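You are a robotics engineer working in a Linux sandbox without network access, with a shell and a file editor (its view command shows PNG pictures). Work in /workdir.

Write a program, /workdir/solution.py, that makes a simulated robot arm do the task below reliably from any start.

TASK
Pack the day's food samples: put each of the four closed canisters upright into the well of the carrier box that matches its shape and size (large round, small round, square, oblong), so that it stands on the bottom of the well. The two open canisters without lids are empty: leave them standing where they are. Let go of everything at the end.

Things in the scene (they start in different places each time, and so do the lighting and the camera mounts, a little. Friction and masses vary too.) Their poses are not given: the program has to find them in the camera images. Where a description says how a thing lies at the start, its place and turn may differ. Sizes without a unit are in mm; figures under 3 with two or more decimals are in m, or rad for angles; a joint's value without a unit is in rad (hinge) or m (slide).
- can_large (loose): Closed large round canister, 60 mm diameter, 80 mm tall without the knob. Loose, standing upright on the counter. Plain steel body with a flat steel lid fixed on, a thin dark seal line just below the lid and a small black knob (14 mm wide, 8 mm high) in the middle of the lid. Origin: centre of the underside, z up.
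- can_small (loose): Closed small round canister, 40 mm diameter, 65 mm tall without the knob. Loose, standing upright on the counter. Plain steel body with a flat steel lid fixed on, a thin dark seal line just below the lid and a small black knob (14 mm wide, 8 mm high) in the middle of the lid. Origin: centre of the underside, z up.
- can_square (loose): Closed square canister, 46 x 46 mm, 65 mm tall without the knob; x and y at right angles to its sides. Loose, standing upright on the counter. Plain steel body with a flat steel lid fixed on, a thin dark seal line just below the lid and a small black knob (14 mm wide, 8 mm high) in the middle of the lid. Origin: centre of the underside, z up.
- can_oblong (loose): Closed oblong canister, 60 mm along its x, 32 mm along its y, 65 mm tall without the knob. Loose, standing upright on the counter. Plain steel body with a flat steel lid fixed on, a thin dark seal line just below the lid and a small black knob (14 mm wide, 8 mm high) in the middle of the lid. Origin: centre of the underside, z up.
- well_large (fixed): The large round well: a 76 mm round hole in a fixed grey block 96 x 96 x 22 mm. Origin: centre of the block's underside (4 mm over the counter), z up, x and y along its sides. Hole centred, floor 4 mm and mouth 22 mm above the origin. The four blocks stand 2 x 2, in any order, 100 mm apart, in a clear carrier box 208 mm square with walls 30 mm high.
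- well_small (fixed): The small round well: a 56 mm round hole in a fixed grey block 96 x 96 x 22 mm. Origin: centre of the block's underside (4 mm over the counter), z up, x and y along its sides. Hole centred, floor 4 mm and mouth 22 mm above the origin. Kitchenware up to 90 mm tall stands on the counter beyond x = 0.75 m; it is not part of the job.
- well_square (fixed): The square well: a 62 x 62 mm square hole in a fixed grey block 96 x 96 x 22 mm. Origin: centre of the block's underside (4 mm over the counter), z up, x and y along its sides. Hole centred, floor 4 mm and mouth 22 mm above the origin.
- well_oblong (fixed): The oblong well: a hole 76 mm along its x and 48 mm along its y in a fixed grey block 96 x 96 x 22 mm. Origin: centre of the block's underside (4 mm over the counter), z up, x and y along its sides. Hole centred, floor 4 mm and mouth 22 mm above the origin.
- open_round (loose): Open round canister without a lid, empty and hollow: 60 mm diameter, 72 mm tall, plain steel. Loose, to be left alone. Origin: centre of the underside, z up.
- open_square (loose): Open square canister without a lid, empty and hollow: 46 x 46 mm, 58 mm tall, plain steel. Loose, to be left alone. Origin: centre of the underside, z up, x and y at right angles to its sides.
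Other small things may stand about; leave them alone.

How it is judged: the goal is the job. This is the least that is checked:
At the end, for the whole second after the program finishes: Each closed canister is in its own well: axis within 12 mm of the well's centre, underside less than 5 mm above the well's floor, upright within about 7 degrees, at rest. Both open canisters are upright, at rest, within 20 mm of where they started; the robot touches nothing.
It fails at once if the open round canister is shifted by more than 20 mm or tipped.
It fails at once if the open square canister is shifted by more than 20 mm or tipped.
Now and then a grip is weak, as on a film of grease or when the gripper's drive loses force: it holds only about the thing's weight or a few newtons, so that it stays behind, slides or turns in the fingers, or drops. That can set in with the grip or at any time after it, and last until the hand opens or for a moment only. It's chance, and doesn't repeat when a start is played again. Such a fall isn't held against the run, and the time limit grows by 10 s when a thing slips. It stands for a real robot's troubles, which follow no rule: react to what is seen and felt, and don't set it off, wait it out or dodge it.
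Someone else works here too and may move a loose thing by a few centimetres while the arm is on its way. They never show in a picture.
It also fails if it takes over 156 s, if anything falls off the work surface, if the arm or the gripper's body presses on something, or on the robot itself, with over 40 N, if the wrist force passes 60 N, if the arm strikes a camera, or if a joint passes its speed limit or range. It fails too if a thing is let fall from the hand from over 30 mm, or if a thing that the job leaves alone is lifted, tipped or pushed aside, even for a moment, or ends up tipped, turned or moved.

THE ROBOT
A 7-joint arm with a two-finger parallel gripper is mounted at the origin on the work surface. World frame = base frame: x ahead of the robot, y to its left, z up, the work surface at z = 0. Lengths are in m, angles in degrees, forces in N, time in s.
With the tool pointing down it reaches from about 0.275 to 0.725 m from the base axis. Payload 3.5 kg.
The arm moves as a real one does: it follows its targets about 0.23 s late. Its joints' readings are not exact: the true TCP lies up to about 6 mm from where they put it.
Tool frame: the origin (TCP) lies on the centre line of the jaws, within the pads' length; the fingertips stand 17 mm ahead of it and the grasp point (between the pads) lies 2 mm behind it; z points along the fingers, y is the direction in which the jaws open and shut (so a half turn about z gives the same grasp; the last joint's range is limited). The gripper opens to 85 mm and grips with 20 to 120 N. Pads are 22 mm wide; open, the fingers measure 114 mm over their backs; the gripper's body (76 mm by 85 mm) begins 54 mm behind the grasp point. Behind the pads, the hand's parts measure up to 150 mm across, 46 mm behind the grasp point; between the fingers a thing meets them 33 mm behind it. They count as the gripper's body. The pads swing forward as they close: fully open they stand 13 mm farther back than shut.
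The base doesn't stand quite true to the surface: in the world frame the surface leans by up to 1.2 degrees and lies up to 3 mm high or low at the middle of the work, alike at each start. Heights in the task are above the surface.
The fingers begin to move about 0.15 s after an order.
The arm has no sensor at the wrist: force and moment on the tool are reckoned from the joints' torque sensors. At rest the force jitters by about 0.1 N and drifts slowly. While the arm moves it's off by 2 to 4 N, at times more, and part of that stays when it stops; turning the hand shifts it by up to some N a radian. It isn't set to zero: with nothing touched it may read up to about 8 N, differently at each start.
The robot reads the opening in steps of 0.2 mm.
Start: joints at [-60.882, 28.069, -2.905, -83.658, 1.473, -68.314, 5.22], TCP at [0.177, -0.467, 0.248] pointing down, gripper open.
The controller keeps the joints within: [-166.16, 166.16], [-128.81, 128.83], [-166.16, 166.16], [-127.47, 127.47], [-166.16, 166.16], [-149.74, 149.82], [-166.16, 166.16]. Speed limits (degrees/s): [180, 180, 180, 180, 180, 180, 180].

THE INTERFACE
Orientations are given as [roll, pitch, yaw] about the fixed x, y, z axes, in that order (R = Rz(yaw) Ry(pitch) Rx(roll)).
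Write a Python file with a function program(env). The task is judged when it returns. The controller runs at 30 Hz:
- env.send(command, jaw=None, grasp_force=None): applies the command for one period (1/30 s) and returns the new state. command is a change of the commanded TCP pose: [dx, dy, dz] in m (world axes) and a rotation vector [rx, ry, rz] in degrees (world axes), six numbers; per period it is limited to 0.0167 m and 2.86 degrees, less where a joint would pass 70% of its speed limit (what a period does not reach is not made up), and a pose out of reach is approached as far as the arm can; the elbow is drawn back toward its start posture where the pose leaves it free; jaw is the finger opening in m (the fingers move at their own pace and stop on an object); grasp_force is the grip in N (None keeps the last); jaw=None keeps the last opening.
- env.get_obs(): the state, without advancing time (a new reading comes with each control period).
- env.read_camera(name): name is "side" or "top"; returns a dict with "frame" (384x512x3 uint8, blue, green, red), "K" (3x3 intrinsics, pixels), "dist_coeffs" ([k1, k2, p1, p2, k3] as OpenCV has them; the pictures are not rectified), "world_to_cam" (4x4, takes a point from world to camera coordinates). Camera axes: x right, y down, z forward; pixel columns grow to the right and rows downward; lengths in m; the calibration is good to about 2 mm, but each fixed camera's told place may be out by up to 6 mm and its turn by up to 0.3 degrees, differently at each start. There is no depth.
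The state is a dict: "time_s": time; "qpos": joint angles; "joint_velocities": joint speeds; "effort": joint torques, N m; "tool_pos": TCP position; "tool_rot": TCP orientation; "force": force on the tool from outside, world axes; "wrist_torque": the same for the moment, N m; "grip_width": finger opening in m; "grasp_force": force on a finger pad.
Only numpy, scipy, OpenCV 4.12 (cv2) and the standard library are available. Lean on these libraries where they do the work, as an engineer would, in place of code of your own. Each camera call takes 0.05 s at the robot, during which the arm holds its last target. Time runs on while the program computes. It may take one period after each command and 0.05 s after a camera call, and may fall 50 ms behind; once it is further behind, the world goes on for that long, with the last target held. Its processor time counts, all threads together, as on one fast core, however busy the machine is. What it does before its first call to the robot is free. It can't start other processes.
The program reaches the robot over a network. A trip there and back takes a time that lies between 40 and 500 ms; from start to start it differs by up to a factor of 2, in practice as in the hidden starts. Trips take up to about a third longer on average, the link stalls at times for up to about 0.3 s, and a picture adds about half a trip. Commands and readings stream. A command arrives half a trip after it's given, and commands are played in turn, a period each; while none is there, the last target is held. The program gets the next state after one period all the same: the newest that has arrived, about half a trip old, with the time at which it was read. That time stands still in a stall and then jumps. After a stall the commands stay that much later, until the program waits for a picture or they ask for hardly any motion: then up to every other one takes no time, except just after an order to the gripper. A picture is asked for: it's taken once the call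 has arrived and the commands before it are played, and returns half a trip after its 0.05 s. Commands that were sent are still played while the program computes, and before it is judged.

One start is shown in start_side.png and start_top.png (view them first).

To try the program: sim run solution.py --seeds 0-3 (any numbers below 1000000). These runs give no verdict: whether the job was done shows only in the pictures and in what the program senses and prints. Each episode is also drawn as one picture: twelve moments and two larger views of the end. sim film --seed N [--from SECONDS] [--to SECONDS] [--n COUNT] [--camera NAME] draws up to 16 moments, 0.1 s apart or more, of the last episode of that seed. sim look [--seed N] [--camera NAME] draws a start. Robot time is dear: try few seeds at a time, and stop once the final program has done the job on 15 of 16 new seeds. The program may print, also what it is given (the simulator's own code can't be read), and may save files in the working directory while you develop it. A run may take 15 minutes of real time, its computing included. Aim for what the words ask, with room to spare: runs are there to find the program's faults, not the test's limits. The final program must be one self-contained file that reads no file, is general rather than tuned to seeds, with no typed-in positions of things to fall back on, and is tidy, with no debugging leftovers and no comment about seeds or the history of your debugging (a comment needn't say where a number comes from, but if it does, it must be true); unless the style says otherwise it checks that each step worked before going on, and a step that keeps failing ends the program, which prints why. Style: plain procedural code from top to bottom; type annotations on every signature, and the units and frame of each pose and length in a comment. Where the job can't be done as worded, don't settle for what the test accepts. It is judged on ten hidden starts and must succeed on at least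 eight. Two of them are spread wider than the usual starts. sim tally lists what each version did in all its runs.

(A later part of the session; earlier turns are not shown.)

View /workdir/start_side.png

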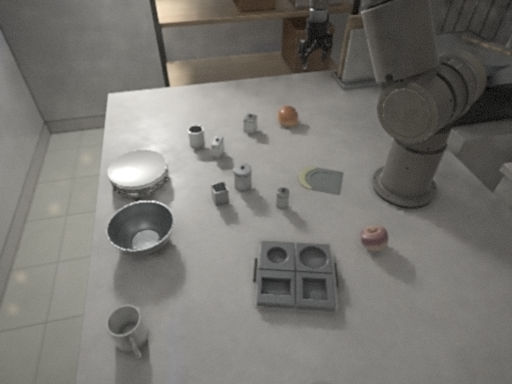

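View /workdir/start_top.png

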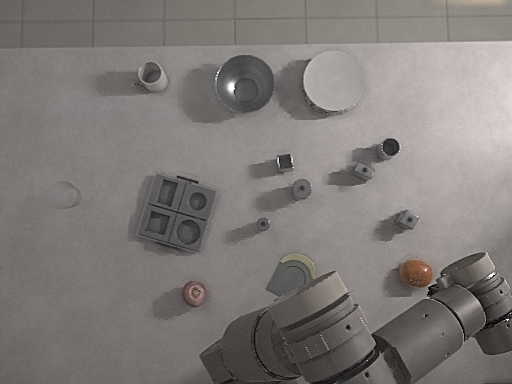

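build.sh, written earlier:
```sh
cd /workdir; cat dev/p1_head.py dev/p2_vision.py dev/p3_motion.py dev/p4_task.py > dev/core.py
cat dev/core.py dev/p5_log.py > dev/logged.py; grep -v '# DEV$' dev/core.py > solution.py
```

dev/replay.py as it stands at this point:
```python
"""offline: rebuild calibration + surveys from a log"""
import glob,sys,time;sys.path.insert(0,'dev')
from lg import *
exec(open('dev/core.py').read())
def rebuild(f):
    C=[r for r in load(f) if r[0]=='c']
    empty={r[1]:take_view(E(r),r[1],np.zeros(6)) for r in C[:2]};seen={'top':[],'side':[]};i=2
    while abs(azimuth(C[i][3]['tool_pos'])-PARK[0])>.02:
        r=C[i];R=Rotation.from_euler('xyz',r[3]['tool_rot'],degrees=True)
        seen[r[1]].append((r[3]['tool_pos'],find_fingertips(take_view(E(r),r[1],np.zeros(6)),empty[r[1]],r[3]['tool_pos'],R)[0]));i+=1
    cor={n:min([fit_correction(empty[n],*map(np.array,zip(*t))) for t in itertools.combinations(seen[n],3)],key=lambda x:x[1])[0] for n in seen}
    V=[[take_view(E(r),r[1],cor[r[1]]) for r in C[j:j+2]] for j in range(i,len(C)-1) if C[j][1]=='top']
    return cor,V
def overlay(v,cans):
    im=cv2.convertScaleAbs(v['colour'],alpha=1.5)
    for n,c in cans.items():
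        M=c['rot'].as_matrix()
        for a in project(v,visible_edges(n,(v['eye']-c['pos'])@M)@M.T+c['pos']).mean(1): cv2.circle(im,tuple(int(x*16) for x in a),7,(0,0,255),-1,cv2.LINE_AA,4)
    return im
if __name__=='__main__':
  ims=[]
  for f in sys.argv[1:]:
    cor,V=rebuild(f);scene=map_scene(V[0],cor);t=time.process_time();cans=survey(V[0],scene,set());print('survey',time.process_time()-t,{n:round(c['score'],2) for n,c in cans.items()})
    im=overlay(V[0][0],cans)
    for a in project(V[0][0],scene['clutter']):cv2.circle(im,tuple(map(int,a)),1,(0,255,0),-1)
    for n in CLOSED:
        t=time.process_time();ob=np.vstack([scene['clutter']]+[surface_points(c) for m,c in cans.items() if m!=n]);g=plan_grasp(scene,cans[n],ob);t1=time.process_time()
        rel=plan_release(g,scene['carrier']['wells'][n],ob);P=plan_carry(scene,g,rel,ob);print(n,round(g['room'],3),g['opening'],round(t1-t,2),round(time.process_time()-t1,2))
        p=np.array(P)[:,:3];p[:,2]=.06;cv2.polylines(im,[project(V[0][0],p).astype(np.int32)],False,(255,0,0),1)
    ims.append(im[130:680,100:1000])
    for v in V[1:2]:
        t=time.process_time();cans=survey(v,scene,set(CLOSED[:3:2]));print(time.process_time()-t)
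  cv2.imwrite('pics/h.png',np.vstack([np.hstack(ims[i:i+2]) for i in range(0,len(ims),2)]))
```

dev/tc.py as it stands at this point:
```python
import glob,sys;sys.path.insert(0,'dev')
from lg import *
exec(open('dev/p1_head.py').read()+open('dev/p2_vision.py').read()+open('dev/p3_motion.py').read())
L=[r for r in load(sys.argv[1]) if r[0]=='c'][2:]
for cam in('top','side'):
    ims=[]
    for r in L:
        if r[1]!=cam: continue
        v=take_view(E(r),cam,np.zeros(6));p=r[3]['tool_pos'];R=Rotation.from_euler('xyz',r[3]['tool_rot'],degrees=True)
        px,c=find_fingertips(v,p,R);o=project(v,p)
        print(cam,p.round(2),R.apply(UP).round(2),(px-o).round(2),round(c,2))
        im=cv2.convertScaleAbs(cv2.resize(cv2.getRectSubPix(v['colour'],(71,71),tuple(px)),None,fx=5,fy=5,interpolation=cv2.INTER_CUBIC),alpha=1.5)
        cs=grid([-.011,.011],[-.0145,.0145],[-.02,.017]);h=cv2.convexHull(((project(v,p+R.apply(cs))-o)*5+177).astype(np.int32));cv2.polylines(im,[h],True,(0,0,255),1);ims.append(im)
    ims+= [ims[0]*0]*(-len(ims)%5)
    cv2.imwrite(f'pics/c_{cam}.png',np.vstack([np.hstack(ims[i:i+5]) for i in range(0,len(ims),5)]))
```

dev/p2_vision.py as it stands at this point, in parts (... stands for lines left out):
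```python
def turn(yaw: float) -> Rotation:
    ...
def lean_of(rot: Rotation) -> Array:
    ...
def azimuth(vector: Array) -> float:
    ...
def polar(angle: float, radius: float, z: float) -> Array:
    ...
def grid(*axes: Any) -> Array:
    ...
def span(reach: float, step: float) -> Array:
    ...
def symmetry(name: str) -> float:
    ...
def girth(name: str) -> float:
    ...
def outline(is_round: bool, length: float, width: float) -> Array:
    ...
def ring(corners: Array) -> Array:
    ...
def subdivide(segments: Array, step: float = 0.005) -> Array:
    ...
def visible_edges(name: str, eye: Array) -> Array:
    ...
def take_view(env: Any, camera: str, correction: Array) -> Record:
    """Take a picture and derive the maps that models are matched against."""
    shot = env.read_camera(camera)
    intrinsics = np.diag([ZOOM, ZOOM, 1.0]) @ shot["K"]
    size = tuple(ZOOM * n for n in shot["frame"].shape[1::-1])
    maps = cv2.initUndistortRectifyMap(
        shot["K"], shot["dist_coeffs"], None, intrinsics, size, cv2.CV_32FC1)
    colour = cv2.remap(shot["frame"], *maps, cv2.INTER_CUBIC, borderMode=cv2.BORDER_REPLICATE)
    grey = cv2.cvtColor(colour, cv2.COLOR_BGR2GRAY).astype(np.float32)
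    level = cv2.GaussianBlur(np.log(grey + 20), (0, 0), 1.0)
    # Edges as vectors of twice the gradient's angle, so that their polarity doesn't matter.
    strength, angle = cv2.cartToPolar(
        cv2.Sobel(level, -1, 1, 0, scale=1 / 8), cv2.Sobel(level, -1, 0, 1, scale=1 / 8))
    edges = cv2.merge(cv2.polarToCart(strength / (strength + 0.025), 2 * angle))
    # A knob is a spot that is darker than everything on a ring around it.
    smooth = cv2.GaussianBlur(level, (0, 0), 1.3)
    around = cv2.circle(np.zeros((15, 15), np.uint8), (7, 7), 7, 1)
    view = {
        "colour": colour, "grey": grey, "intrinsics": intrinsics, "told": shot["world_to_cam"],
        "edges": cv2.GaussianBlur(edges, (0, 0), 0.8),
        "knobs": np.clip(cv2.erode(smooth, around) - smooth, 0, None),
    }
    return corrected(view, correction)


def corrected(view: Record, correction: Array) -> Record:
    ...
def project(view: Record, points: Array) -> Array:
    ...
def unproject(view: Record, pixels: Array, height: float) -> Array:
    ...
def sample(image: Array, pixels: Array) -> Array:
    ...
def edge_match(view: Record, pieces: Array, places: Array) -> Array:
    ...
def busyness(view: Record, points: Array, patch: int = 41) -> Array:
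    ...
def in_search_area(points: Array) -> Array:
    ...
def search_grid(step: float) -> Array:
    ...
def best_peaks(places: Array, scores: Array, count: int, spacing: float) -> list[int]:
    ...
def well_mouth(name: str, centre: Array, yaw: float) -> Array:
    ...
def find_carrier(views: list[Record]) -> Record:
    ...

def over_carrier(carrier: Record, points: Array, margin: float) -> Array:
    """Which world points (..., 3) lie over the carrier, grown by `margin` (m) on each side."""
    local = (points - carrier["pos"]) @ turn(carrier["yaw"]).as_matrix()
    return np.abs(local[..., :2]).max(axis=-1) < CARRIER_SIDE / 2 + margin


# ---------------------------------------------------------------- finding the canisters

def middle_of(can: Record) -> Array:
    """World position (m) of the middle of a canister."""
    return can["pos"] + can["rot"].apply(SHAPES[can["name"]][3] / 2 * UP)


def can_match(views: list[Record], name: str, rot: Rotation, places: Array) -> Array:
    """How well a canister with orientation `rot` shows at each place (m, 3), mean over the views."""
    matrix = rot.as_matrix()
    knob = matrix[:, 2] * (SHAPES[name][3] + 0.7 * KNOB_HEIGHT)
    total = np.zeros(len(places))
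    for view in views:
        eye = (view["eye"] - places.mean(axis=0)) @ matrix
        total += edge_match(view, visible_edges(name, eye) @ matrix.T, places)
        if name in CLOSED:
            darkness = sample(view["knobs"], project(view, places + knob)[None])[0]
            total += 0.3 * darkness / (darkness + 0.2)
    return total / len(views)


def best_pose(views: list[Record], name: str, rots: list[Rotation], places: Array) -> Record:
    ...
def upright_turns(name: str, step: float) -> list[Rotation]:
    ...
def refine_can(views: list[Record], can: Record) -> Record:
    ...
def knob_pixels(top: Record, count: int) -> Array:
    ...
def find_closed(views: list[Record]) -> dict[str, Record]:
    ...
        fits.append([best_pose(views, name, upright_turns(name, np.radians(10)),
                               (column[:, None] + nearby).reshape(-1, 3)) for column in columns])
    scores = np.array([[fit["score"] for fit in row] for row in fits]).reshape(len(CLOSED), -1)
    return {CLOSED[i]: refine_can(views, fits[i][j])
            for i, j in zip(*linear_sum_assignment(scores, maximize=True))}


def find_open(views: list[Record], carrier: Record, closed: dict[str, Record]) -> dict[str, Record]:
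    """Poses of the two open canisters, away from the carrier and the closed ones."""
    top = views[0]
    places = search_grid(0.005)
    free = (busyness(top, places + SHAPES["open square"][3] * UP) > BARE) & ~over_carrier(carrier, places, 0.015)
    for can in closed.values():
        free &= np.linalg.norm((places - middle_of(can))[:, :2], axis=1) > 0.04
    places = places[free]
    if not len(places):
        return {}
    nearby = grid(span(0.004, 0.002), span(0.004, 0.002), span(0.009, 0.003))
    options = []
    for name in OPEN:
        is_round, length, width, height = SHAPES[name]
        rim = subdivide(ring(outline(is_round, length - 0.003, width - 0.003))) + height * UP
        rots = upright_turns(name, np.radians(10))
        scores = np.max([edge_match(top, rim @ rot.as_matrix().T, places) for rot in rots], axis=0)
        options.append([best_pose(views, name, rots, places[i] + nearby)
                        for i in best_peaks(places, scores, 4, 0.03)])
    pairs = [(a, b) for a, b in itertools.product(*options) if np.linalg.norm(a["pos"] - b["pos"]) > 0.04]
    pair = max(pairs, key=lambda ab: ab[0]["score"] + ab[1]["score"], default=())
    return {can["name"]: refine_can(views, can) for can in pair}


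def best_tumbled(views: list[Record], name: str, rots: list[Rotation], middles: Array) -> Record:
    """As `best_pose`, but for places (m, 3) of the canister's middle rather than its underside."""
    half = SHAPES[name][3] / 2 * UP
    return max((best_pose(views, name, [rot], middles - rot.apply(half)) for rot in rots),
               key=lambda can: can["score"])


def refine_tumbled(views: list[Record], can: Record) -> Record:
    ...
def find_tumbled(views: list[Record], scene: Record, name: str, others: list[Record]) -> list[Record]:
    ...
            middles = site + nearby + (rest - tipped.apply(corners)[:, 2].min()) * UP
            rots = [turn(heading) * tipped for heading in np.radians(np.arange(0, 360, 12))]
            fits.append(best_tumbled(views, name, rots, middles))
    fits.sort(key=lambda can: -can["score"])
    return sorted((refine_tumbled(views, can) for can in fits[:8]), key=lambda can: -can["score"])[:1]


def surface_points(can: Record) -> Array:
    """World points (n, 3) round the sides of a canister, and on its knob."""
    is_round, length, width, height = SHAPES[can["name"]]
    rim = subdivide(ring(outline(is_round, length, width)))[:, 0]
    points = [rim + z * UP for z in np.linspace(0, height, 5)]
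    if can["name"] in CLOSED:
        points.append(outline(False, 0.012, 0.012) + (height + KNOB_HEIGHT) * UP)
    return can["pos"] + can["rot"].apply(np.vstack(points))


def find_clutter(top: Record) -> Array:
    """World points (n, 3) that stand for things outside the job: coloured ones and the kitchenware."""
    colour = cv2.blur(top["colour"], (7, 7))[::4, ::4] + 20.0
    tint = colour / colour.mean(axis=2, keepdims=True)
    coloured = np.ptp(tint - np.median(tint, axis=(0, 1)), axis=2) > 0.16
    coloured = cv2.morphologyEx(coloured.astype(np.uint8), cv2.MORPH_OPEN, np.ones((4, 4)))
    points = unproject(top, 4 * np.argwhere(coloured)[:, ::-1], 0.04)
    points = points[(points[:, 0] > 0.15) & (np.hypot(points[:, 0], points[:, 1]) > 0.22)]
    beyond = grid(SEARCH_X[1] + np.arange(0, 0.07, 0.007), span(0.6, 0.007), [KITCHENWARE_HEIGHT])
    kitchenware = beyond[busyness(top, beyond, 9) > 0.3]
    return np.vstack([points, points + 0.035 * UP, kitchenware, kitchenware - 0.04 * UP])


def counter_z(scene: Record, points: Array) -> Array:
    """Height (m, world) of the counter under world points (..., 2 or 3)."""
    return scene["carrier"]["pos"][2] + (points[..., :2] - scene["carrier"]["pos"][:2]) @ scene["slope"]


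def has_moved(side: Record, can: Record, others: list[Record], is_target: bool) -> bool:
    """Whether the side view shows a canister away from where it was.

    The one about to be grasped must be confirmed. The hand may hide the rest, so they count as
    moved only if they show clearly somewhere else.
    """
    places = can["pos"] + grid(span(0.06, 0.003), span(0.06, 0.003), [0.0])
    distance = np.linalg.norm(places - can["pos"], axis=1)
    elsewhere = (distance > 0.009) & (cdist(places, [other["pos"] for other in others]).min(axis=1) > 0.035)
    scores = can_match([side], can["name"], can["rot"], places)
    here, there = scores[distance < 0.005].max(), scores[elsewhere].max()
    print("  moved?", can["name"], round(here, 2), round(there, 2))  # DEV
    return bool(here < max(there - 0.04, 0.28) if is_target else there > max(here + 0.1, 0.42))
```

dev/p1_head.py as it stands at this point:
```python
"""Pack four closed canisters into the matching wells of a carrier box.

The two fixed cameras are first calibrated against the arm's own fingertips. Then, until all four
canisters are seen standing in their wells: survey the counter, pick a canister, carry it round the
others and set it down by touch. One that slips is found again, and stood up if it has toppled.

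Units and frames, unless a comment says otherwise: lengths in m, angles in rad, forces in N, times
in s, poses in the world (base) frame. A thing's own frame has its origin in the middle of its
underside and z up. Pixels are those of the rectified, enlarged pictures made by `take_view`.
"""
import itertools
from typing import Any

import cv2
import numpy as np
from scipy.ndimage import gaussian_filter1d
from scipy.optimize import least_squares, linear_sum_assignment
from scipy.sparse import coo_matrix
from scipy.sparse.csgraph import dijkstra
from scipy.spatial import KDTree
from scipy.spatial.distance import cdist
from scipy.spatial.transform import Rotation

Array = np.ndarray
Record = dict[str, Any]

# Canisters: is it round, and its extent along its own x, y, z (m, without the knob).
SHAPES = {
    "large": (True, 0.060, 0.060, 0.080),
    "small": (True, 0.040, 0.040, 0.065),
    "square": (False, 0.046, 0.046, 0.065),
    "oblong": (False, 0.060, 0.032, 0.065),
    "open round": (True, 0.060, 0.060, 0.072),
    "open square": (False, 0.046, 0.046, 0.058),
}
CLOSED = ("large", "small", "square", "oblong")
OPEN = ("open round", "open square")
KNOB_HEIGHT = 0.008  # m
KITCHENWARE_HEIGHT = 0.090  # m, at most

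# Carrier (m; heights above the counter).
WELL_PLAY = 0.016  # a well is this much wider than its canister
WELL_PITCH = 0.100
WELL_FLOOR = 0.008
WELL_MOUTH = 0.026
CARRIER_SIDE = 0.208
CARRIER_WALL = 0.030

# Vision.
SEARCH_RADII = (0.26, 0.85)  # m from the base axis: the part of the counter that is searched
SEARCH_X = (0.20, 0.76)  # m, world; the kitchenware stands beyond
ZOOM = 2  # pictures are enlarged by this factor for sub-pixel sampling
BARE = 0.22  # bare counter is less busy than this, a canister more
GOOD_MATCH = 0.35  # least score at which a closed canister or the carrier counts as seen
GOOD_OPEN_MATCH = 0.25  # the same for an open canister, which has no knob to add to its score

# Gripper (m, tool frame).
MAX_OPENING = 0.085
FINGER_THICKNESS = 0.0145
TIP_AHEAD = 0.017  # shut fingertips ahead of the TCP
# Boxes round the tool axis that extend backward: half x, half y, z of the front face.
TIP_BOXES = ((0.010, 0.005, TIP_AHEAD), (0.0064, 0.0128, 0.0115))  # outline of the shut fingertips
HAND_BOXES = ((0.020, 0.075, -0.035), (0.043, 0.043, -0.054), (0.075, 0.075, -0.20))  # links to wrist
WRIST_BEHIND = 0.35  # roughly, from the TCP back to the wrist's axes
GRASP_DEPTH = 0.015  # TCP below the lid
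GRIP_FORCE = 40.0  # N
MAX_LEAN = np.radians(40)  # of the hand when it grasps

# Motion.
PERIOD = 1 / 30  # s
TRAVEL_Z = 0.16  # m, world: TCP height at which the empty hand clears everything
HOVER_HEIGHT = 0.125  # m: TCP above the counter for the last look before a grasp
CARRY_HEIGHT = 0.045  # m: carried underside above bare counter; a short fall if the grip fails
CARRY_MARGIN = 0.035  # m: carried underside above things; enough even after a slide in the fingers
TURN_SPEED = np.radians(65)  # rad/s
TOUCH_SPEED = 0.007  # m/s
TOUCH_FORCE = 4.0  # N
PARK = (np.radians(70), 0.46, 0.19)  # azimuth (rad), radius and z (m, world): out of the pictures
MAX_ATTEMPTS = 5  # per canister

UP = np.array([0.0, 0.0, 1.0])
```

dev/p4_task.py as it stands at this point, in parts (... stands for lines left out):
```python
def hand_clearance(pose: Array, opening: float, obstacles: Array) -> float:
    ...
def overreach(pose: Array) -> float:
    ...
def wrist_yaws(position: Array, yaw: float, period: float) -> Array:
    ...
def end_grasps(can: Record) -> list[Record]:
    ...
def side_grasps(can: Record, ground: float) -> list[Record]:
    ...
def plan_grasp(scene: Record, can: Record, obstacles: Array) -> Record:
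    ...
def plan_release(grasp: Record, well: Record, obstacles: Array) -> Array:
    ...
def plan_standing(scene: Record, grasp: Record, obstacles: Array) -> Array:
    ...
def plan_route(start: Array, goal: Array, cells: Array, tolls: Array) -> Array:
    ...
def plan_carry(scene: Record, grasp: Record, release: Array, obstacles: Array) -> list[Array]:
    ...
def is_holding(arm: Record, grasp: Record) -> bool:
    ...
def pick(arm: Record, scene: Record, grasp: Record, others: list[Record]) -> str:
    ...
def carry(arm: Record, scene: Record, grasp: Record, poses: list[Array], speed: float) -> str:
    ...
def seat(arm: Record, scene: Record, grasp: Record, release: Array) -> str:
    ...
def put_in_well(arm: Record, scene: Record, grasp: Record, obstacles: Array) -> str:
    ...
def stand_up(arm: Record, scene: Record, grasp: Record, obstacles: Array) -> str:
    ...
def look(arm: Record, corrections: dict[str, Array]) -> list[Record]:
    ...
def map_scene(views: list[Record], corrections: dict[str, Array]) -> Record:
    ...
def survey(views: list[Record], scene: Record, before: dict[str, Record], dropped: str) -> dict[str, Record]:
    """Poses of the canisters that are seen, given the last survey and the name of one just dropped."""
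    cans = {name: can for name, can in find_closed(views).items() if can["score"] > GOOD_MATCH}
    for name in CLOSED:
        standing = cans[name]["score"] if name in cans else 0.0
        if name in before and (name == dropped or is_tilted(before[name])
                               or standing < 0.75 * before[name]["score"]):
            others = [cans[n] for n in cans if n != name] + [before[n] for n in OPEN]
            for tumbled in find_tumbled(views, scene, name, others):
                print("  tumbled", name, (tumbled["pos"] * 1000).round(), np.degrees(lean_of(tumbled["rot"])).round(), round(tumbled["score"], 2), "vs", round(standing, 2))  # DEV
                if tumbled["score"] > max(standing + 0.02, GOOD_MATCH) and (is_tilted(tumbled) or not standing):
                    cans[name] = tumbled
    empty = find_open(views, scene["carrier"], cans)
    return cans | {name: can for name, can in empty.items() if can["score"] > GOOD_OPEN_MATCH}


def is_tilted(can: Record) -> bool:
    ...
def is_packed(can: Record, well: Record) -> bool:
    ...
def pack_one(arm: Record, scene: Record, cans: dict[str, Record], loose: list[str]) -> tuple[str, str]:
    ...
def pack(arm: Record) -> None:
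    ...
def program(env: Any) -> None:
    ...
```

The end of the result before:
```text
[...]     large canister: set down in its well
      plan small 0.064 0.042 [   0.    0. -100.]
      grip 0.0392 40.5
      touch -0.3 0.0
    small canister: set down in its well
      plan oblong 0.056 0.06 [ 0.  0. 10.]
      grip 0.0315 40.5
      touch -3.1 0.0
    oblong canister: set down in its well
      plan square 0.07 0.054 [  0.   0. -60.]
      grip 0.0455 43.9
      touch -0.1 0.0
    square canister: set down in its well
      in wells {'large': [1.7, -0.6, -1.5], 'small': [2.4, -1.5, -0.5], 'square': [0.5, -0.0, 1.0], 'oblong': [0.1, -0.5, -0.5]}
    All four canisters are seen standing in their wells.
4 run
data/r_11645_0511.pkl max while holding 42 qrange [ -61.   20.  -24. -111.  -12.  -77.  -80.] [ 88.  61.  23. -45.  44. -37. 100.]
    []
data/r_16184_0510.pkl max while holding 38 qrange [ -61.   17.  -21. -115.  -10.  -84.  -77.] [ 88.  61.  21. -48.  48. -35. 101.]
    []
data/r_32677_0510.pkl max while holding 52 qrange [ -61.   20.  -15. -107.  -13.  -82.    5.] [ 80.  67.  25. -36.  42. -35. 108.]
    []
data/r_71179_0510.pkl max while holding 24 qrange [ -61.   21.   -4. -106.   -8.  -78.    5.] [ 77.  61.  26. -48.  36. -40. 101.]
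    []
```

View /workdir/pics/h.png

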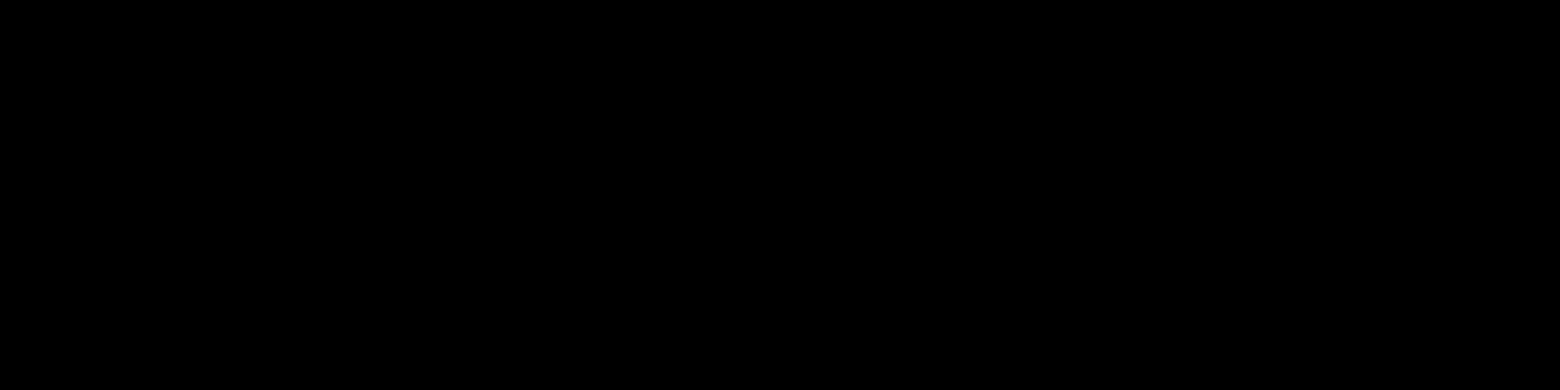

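```bash
cd /workdir; sed -i "s/survey(V\[0\],scene,set())/survey(V[0],scene,{},'')/; /for v in V\[1:2\]/,+1d" dev/replay.py; grep '  t ' /tmp/out.txt | sed -n 6p; cat > dev/t10.py <<'E'
import sys,pickle;sys.path.insert(0,'dev')
from replay import *
f=sys.argv[1];cor,V=rebuild(f);car=find_carrier(V[0]);C=[r for r in load(f) if r[0]=='c']
P=[(C[j],C[j+1]) for j in range(len(C)-1) if C[j][1]=='top' and abs(azimuth(C[j][3]['tool_pos'])-PARK[0])<.02]
pickle.dump([(p,cor,car,{n:c for n,c in find_closed(v).items() if c['score']>.35}) for p,v in list(zip(P,V))[:3]],open('data/sv_'+f[-14:],'wb'))
E
ls data/r_* data/old/r_* | OMP_NUM_THREADS=1 xargs -P4 -n1 python3 dev/t10.py; cat > dev/t11.py <<'E'
import sys,pickle;sys.path.insert(0,'dev')
from replay import *
from multiprocessing import Pool
def one(f):
  out=[];ims=[]
  for p,cor,car,cl in pickle.load(open(f,'rb')):
    v=[take_view(E(r),r[1],cor[r[1]]) for r in p];op=find_open(v,car,cl)
    fake=find_open(v,car,{**cl,**{n:{**c} for n,c in op.items()}})
    out.append(' | '.join('%.2f(%.2f) z%3.0f'%(op[n]['score'],fake[n]['score'],op[n]['pos'][2]*1e3) for n in OPEN))
    if not ims: ims=[cv2.resize(cv2.getRectSubPix(overlay(w,op),(70,70),tuple(project(w,middle_of(op[n])))),None,fx=2.8,fy=2.8,interpolation=cv2.INTER_CUBIC) for n in OPEN for w in v]
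  return f[8:13]+'  '+'   ||   '.join(out),np.hstack(ims)
R=Pool(4).map(one,sorted(glob.glob('data/sv_*')))
for r in R:print(r[0])
I=[r[1] for r in R];cv2.imwrite('pics/h.png',np.vstack([np.hstack(I[i:i+2]) for i in range(0,len(I)-1,2)]))
E
OMP_NUM_THREADS=1 python3 dev/t11.py
```

View /workdir/pics/h.png

```text
      t 14.3 large [675, -50, -8] 0.65 small [537, -480, -12] 0.61 square [478, -197, -4] 0.50 oblong [467, -417, -8] 0.49 open round [605, -223, -8] 0.53 open square [478, -105, 2] 0.26
05473  0.51(0.25) z-10 | 0.39(0.25) z-12   ||   0.51(0.35) z-10 | 0.39(0.29) z-12   ||   0.51(0.32) z -8 | 0.40(0.29) z-12
11645  0.53(0.33) z-10 | 0.38(0.21) z -9   ||   0.51(0.34) z-10 | 0.39(0.23) z -9   ||   0.52(0.33) z-10 | 0.38(0.21) z -9
16184  0.49(0.33) z  0 | 0.45(0.33) z-10   ||   0.51(0.31) z  0 | 0.47(0.34) z -9   ||   0.48(0.30) z  0 | 0.44(0.39) z-10
16416  0.49(0.31) z -9 | 0.40(0.25) z -5   ||   0.48(0.30) z-10 | 0.41(0.28) z -6   ||   0.49(0.29) z -9 | 0.40(0.26) z -5
27501  0.54(0.18) z -2 | 0.40(0.27) z -2   ||   0.55(0.21) z -2 | 0.41(0.26) z -2   ||   0.54(0.21) z -2 | 0.41(0.26) z -3
27998  0.46(0.27) z -2 | 0.45(0.17) z -8   ||   0.45(0.25) z -8 | 0.41(0.23) z -6   ||   0.45(0.24) z -9 | 0.40(0.22) z -8
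32677  0.53(0.18) z -6 | 0.44(0.24) z -8   ||   0.54(0.27) z -6 | 0.44(0.21) z -8   ||   0.53(0.27) z -6 | 0.39(0.18) z -8
33919  0.40(0.33) z -6 | 0.38(0.18) z -5   ||   0.38(0.32) z -3 | 0.29(0.20) z -2   ||   0.47(0.33) z -5 | 0.30(0.20) z -2
36215  0.53(0.33) z-10 | 0.41(0.35) z -2   ||   0.53(0.32) z-10 | 0.43(0.39) z -3   ||   0.53(0.32) z-10 | 0.39(0.35) z-12
41562  0.48(0.26) z -5 | 0.47(0.19) z-10   ||   0.49(0.31) z -5 | 0.47(0.20) z-10   ||   0.48(0.31) z -5 | 0.48(0.18) z-10
50763  0.57(0.24) z -6 | 0.40(0.27) z -5   ||   0.58(0.24) z -9 | 0.45(0.28) z -5   ||   0.57(0.23) z -6 | 0.43(0.27) z -5
71179  0.53(0.22) z -9 | 0.25(0.21) z  0   ||   0.54(0.27) z -8 | 0.26(0.19) z  0   ||   0.54(0.20) z-10 | 0.25(0.17) z -3
76383  0.57(0.31) z-10 | 0.53(0.26) z-12   ||   0.57(0.35) z-10 | 0.53(0.30) z-12   ||   0.57(0.35) z-10 | 0.53(0.17) z-10
76399  0.51(0.24) z  2 | 0.44(0.23) z -8   ||   0.51(0.25) z  2 | 0.43(0.23) z -8   ||   0.52(0.25) z  2 | 0.44(0.23) z -8
86892  0.50(0.31) z -6 | 0.39(0.20) z -5   ||   0.50(0.33) z -6 | 0.40(0.19) z -3   ||   0.51(0.30) z -6 | 0.39(0.20) z -6
91924  0.55(0.30) z -9 | 0.37(0.22) z-12   ||   0.54(0.31) z -9 | 0.37(0.22) z-12   ||   0.54(0.30) z -9 | 0.36(0.23) z-12
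```

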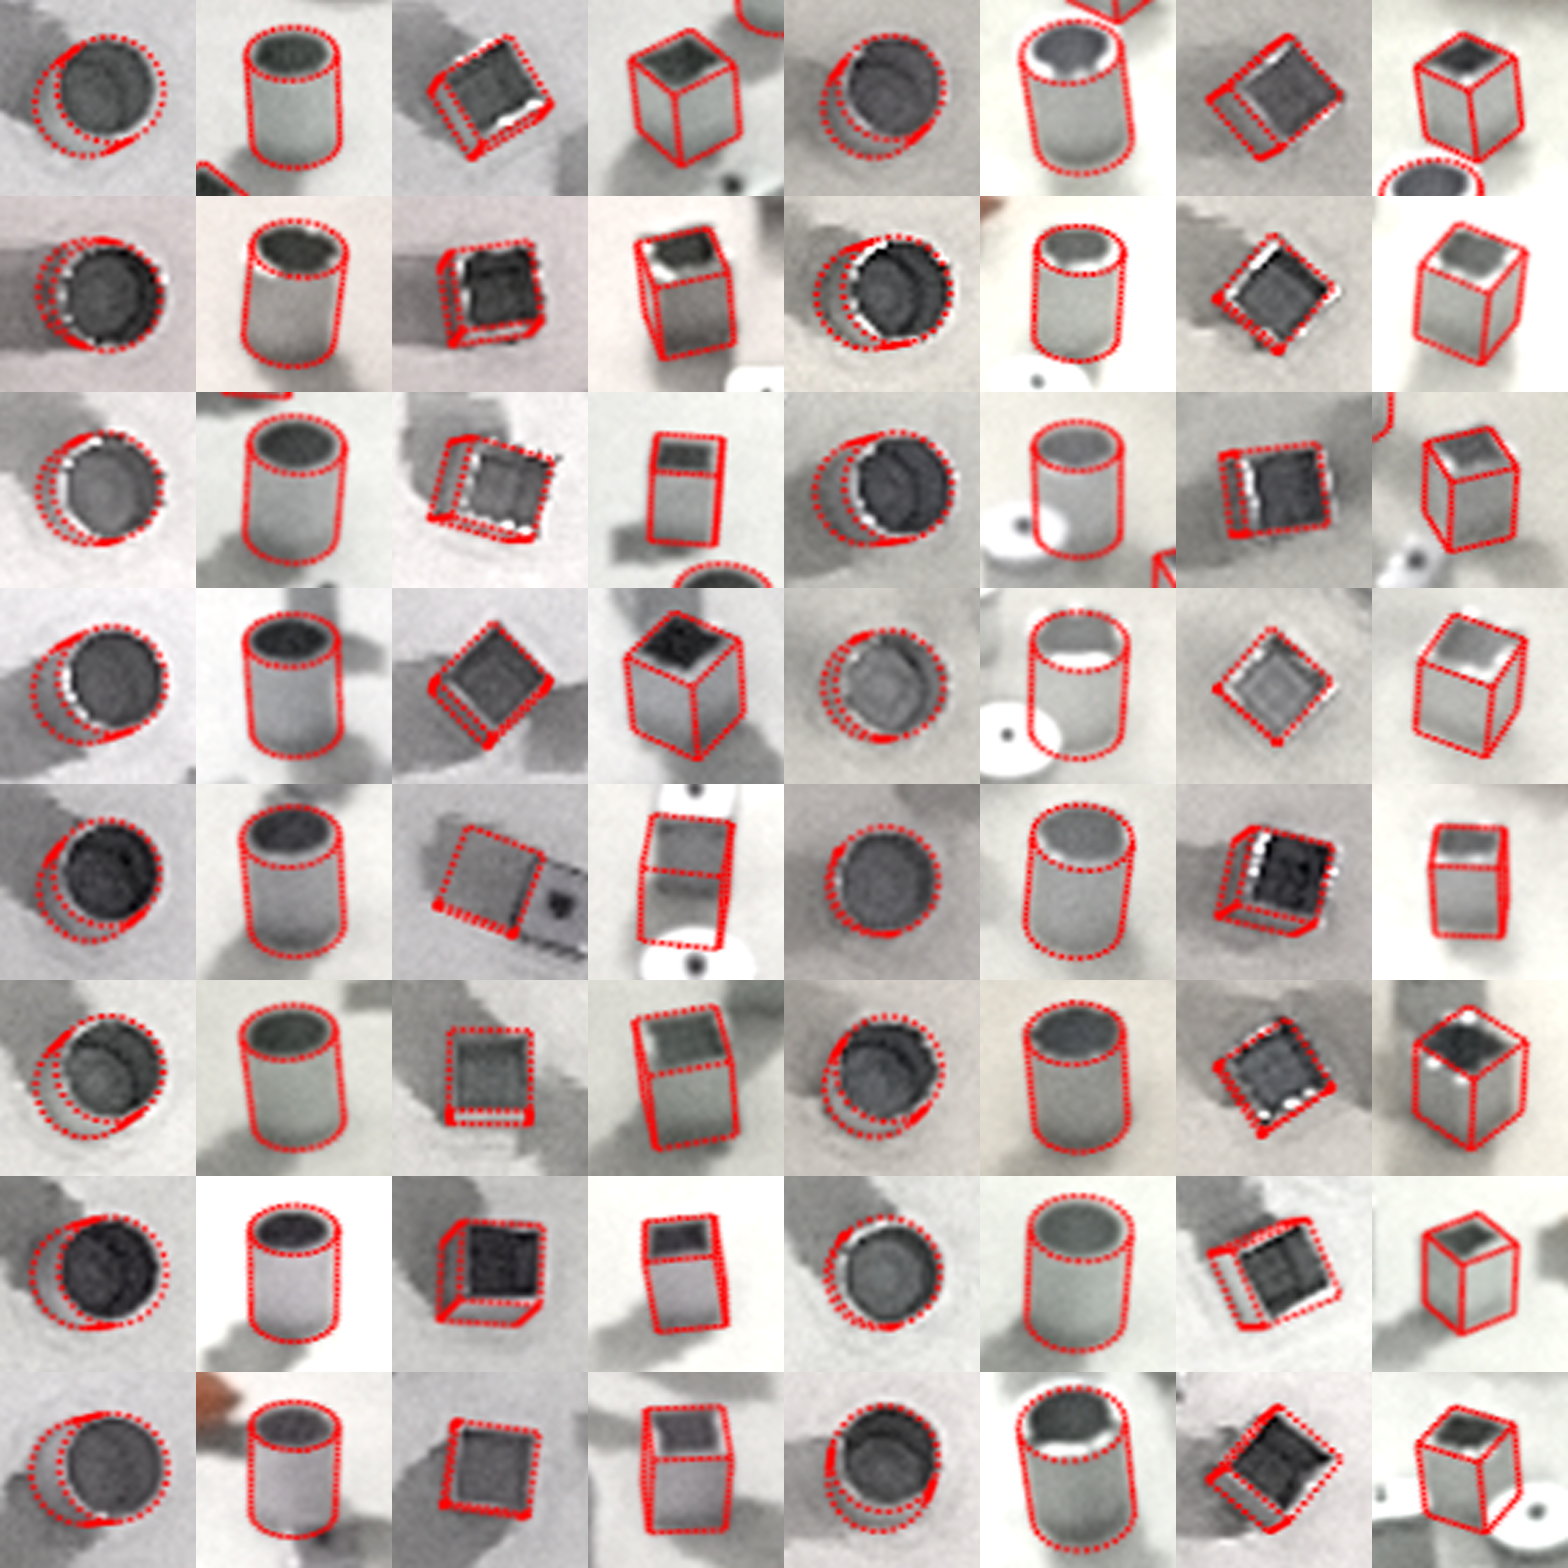

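```bash
cd /workdir; python3 - <<'E'
def rep(s,a,b):
    assert s.count(a)==1,(s.count(a),a);return s.replace(a,b)
s=open('dev/p2_vision.py').read()
s=rep(s,'"colour": colour, "grey": grey, "intrinsics"','"colour": colour, "grey": grey, "level": smooth,\n        "intrinsics"')
s=rep(s,'''def can_match(''','''def mouth_match(view: Record, name: str, rot: Rotation, places: Array) -> Array:
    """How well the dark mouth of an open canister shows at each place (m, 3): -1 to 1."""
    is_round, length, width, height = SHAPES[name]
    mouth = subdivide(ring(rot.apply(outline(is_round, length - 2 * CAN_WALL, width - 2 * CAN_WALL))))
    inside, outside = (sample(view["level"], project(view, places[:, None] + height * UP + scale * mouth[:, 0]))
                       for scale in (0.65, 1.35))
    darker = np.clip((outside - inside) / 0.2, -1, 1).mean(axis=1)
    return (darker + edge_match(view, mouth + height * UP, places)) / 2


def can_match(''')
s=rep(s,'''        total += edge_match(view, visible_edges(name, eye) @ matrix.T, places)
        if name in CLOSED:
            darkness = sample(view["knobs"], project(view, places + knob)[None])[0]
            total += 0.3 * darkness / (darkness + 0.2)
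''','''        edges = edge_match(view, visible_edges(name, eye) @ matrix.T, places)
        if name in CLOSED:
            darkness = sample(view["knobs"], project(view, places + knob)[None])[0]
            total += edges + 0.3 * darkness / (darkness + 0.2)
        else:
            total += 0.4 * edges + 0.6 * mouth_match(view, name, rot, places)
''')
a=s.index('def find_open');b=s.index('def best_tumbled')
s=s[:a]+'''def find_open(views: list[Record], scene: Record, closed: dict[str, Record]) -> dict[str, Record]:
    """Poses of the two open canisters, clear of the carrier, the closed ones and each other."""
    places = search_grid(0.005)
    places[:, 2] = counter_z(scene, places)
    free = ((busyness(views[0], places + SHAPES["open square"][3] * UP) > BARE)
            & ~over_carrier(scene["carrier"], places, 0.015))
    for can in closed.values():
        free[free] = cdist(places[free, :2], surface_points(can)[:, :2]).min(axis=1) > 0.02
        free &= np.linalg.norm((places - middle_of(can))[:, :2], axis=1) > 0.03
    places = places[free]
    if not len(places):
        return {}
    nearby = grid(span(0.004, 0.002), span(0.004, 0.002), span(0.006, 0.003))
    options = []
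    for name in OPEN:
        rots = upright_turns(name, np.radians(10))
        scores = np.max([mouth_match(views[0], name, rot, places) for rot in rots], axis=0)
        options.append([best_pose(views, name, rots, places[i] + nearby)
                        for i in best_peaks(places, scores, 5, 0.03)])
    pairs = [(a, b) for a, b in itertools.product(*options) if np.linalg.norm(a["pos"] - b["pos"]) > 0.045]
    pair = max(pairs, key=lambda both: both[0]["score"] + both[1]["score"], default=())
    return {can["name"]: refine_can(views, can) for can in pair}


'''+s[b:]
# keep helpers above their users
a=s.index('def surface_points');b=s.index('def find_clutter');blk=s[a:b];s=s[:a]+s[b:];s=rep(s,'def mouth_match',blk+'def mouth_match')
a=s.index('def counter_z');b=s.index('def has_moved');blk=s[a:b];s=s[:a]+s[b:]
s=rep(s,'# ---------------------------------------------------------------- finding the canisters',blk+'# ---------------------------------------------------------------- finding the canisters')
open('dev/p2_vision.py','w').write(s)
s=open('dev/p1_head.py').read()
s=rep(s,'KNOB_HEIGHT = 0.008  # m\n','KNOB_HEIGHT = 0.008  # m\nCAN_WALL = 0.004  # m: width of an open canister\'s rim as it shows\n')
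open('dev/p1_head.py','w').write(s)
s=open('dev/p4_task.py').read()
s=rep(s,'find_open(views, scene["carrier"], cans)','find_open(views, scene, cans)')
open('dev/p4_task.py','w').write(s)
s=open('dev/t11.py').read()
s=s.replace("op=find_open(v,car,cl)","car={'carrier':car,'slope':np.array([-.004,.013])};op=find_open(v,car,cl)")
s=s.replace("out.append(' | '.join('%.2f(%.2f) z%3.0f'%(op[n]['score'],fake[n]['score'],op[n]['pos'][2]*1e3) for n in OPEN))","sw=[best_pose(v,a,upright_turns(a,.17),op[b]['pos']+grid(*[span(.006,.003)]*3))['score'] for a,b in(OPEN,OPEN[::-1])];out.append(' | '.join('%.2f(%.2f)'%(op[n]['score'],fake[n]['score']) for n in OPEN)+' swap %.2f'%(sum(sw)-sum(c['score'] for c in op.values())))")
open('dev/t11.py','w').write(s)
E
sh dev/build.sh; OMP_NUM_THREADS=1 python3 dev/t11.py
```

View /workdir/pics/h.png

```text
05473  0.74(0.38) | 0.63(0.39) swap -0.41   ||   0.74(0.38) | 0.64(0.33) swap -0.43   ||   0.74(0.38) | 0.64(0.33) swap -0.41
11645  0.67(0.25) | 0.61(0.25) swap -0.35   ||   0.67(0.27) | 0.61(0.28) swap -0.37   ||   0.67(0.36) | 0.61(0.28) swap -0.34
16184  0.67(0.43) | 0.61(0.35) swap -0.33   ||   0.69(0.43) | 0.61(0.33) swap -0.32   ||   0.67(0.35) | 0.61(0.34) swap -0.32
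16416  0.65(0.35) | 0.61(0.34) swap -0.32   ||   0.62(0.32) | 0.60(0.33) swap -0.34   ||   0.66(0.35) | 0.60(0.33) swap -0.30
27501  0.70(0.30) | 0.62(0.30) swap -0.37   ||   0.70(0.31) | 0.62(0.29) swap -0.37   ||   0.70(0.31) | 0.62(0.30) swap -0.37
27998  0.69(0.28) | 0.62(0.27) swap -0.41   ||   0.67(0.28) | 0.56(0.25) swap -0.36   ||   0.67(0.29) | 0.56(0.25) swap -0.35
32677  0.73(0.23) | 0.66(0.34) swap -0.41   ||   0.73(0.23) | 0.66(0.34) swap -0.41   ||   0.72(0.23) | 0.64(0.34) swap -0.40
33919  0.54(0.24) | 0.53(0.25) swap -0.25   ||   0.56(0.21) | 0.47(0.27) swap -0.23   ||   0.57(0.25) | 0.48(0.24) swap -0.24
36215  0.74(0.41) | 0.66(0.39) swap -0.41   ||   0.74(0.42) | 0.66(0.43) swap -0.42   ||   0.74(0.41) | 0.66(0.39) swap -0.42
41562  0.68(0.21) | 0.62(0.27) swap -0.37   ||   0.68(0.20) | 0.62(0.27) swap -0.37   ||   0.68(0.20) | 0.62(0.25) swap -0.38
50763  0.77(0.39) | 0.64(0.27) swap -0.46   ||   0.77(0.39) | 0.67(0.27) swap -0.48   ||   0.77(0.39) | 0.66(0.24) swap -0.47
71179  0.71(0.33) | 0.49(0.29) swap -0.28   ||   0.71(0.31) | 0.50(0.28) swap -0.29   ||   0.72(0.33) | 0.50(0.29) swap -0.31
76383  0.77(0.22) | 0.73(0.27) swap -0.48   ||   0.77(0.22) | 0.73(0.31) swap -0.47   ||   0.77(0.27) | 0.72(0.28) swap -0.46
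76399  0.73(0.24) | 0.66(0.22) swap -0.43   ||   0.73(0.23) | 0.66(0.21) swap -0.42   ||   0.73(0.24) | 0.66(0.21) swap -0.43
86892  0.73(0.20) | 0.62(0.28) swap -0.40   ||   0.73(0.21) | 0.61(0.27) swap -0.40   ||   0.73(0.21) | 0.61(0.27) swap -0.41
91924  0.71(0.24) | 0.62(0.30) swap -0.40   ||   0.70(0.24) | 0.62(0.31) swap -0.40   ||   0.70(0.26) | 0.62(0.31) swap -0.38
```

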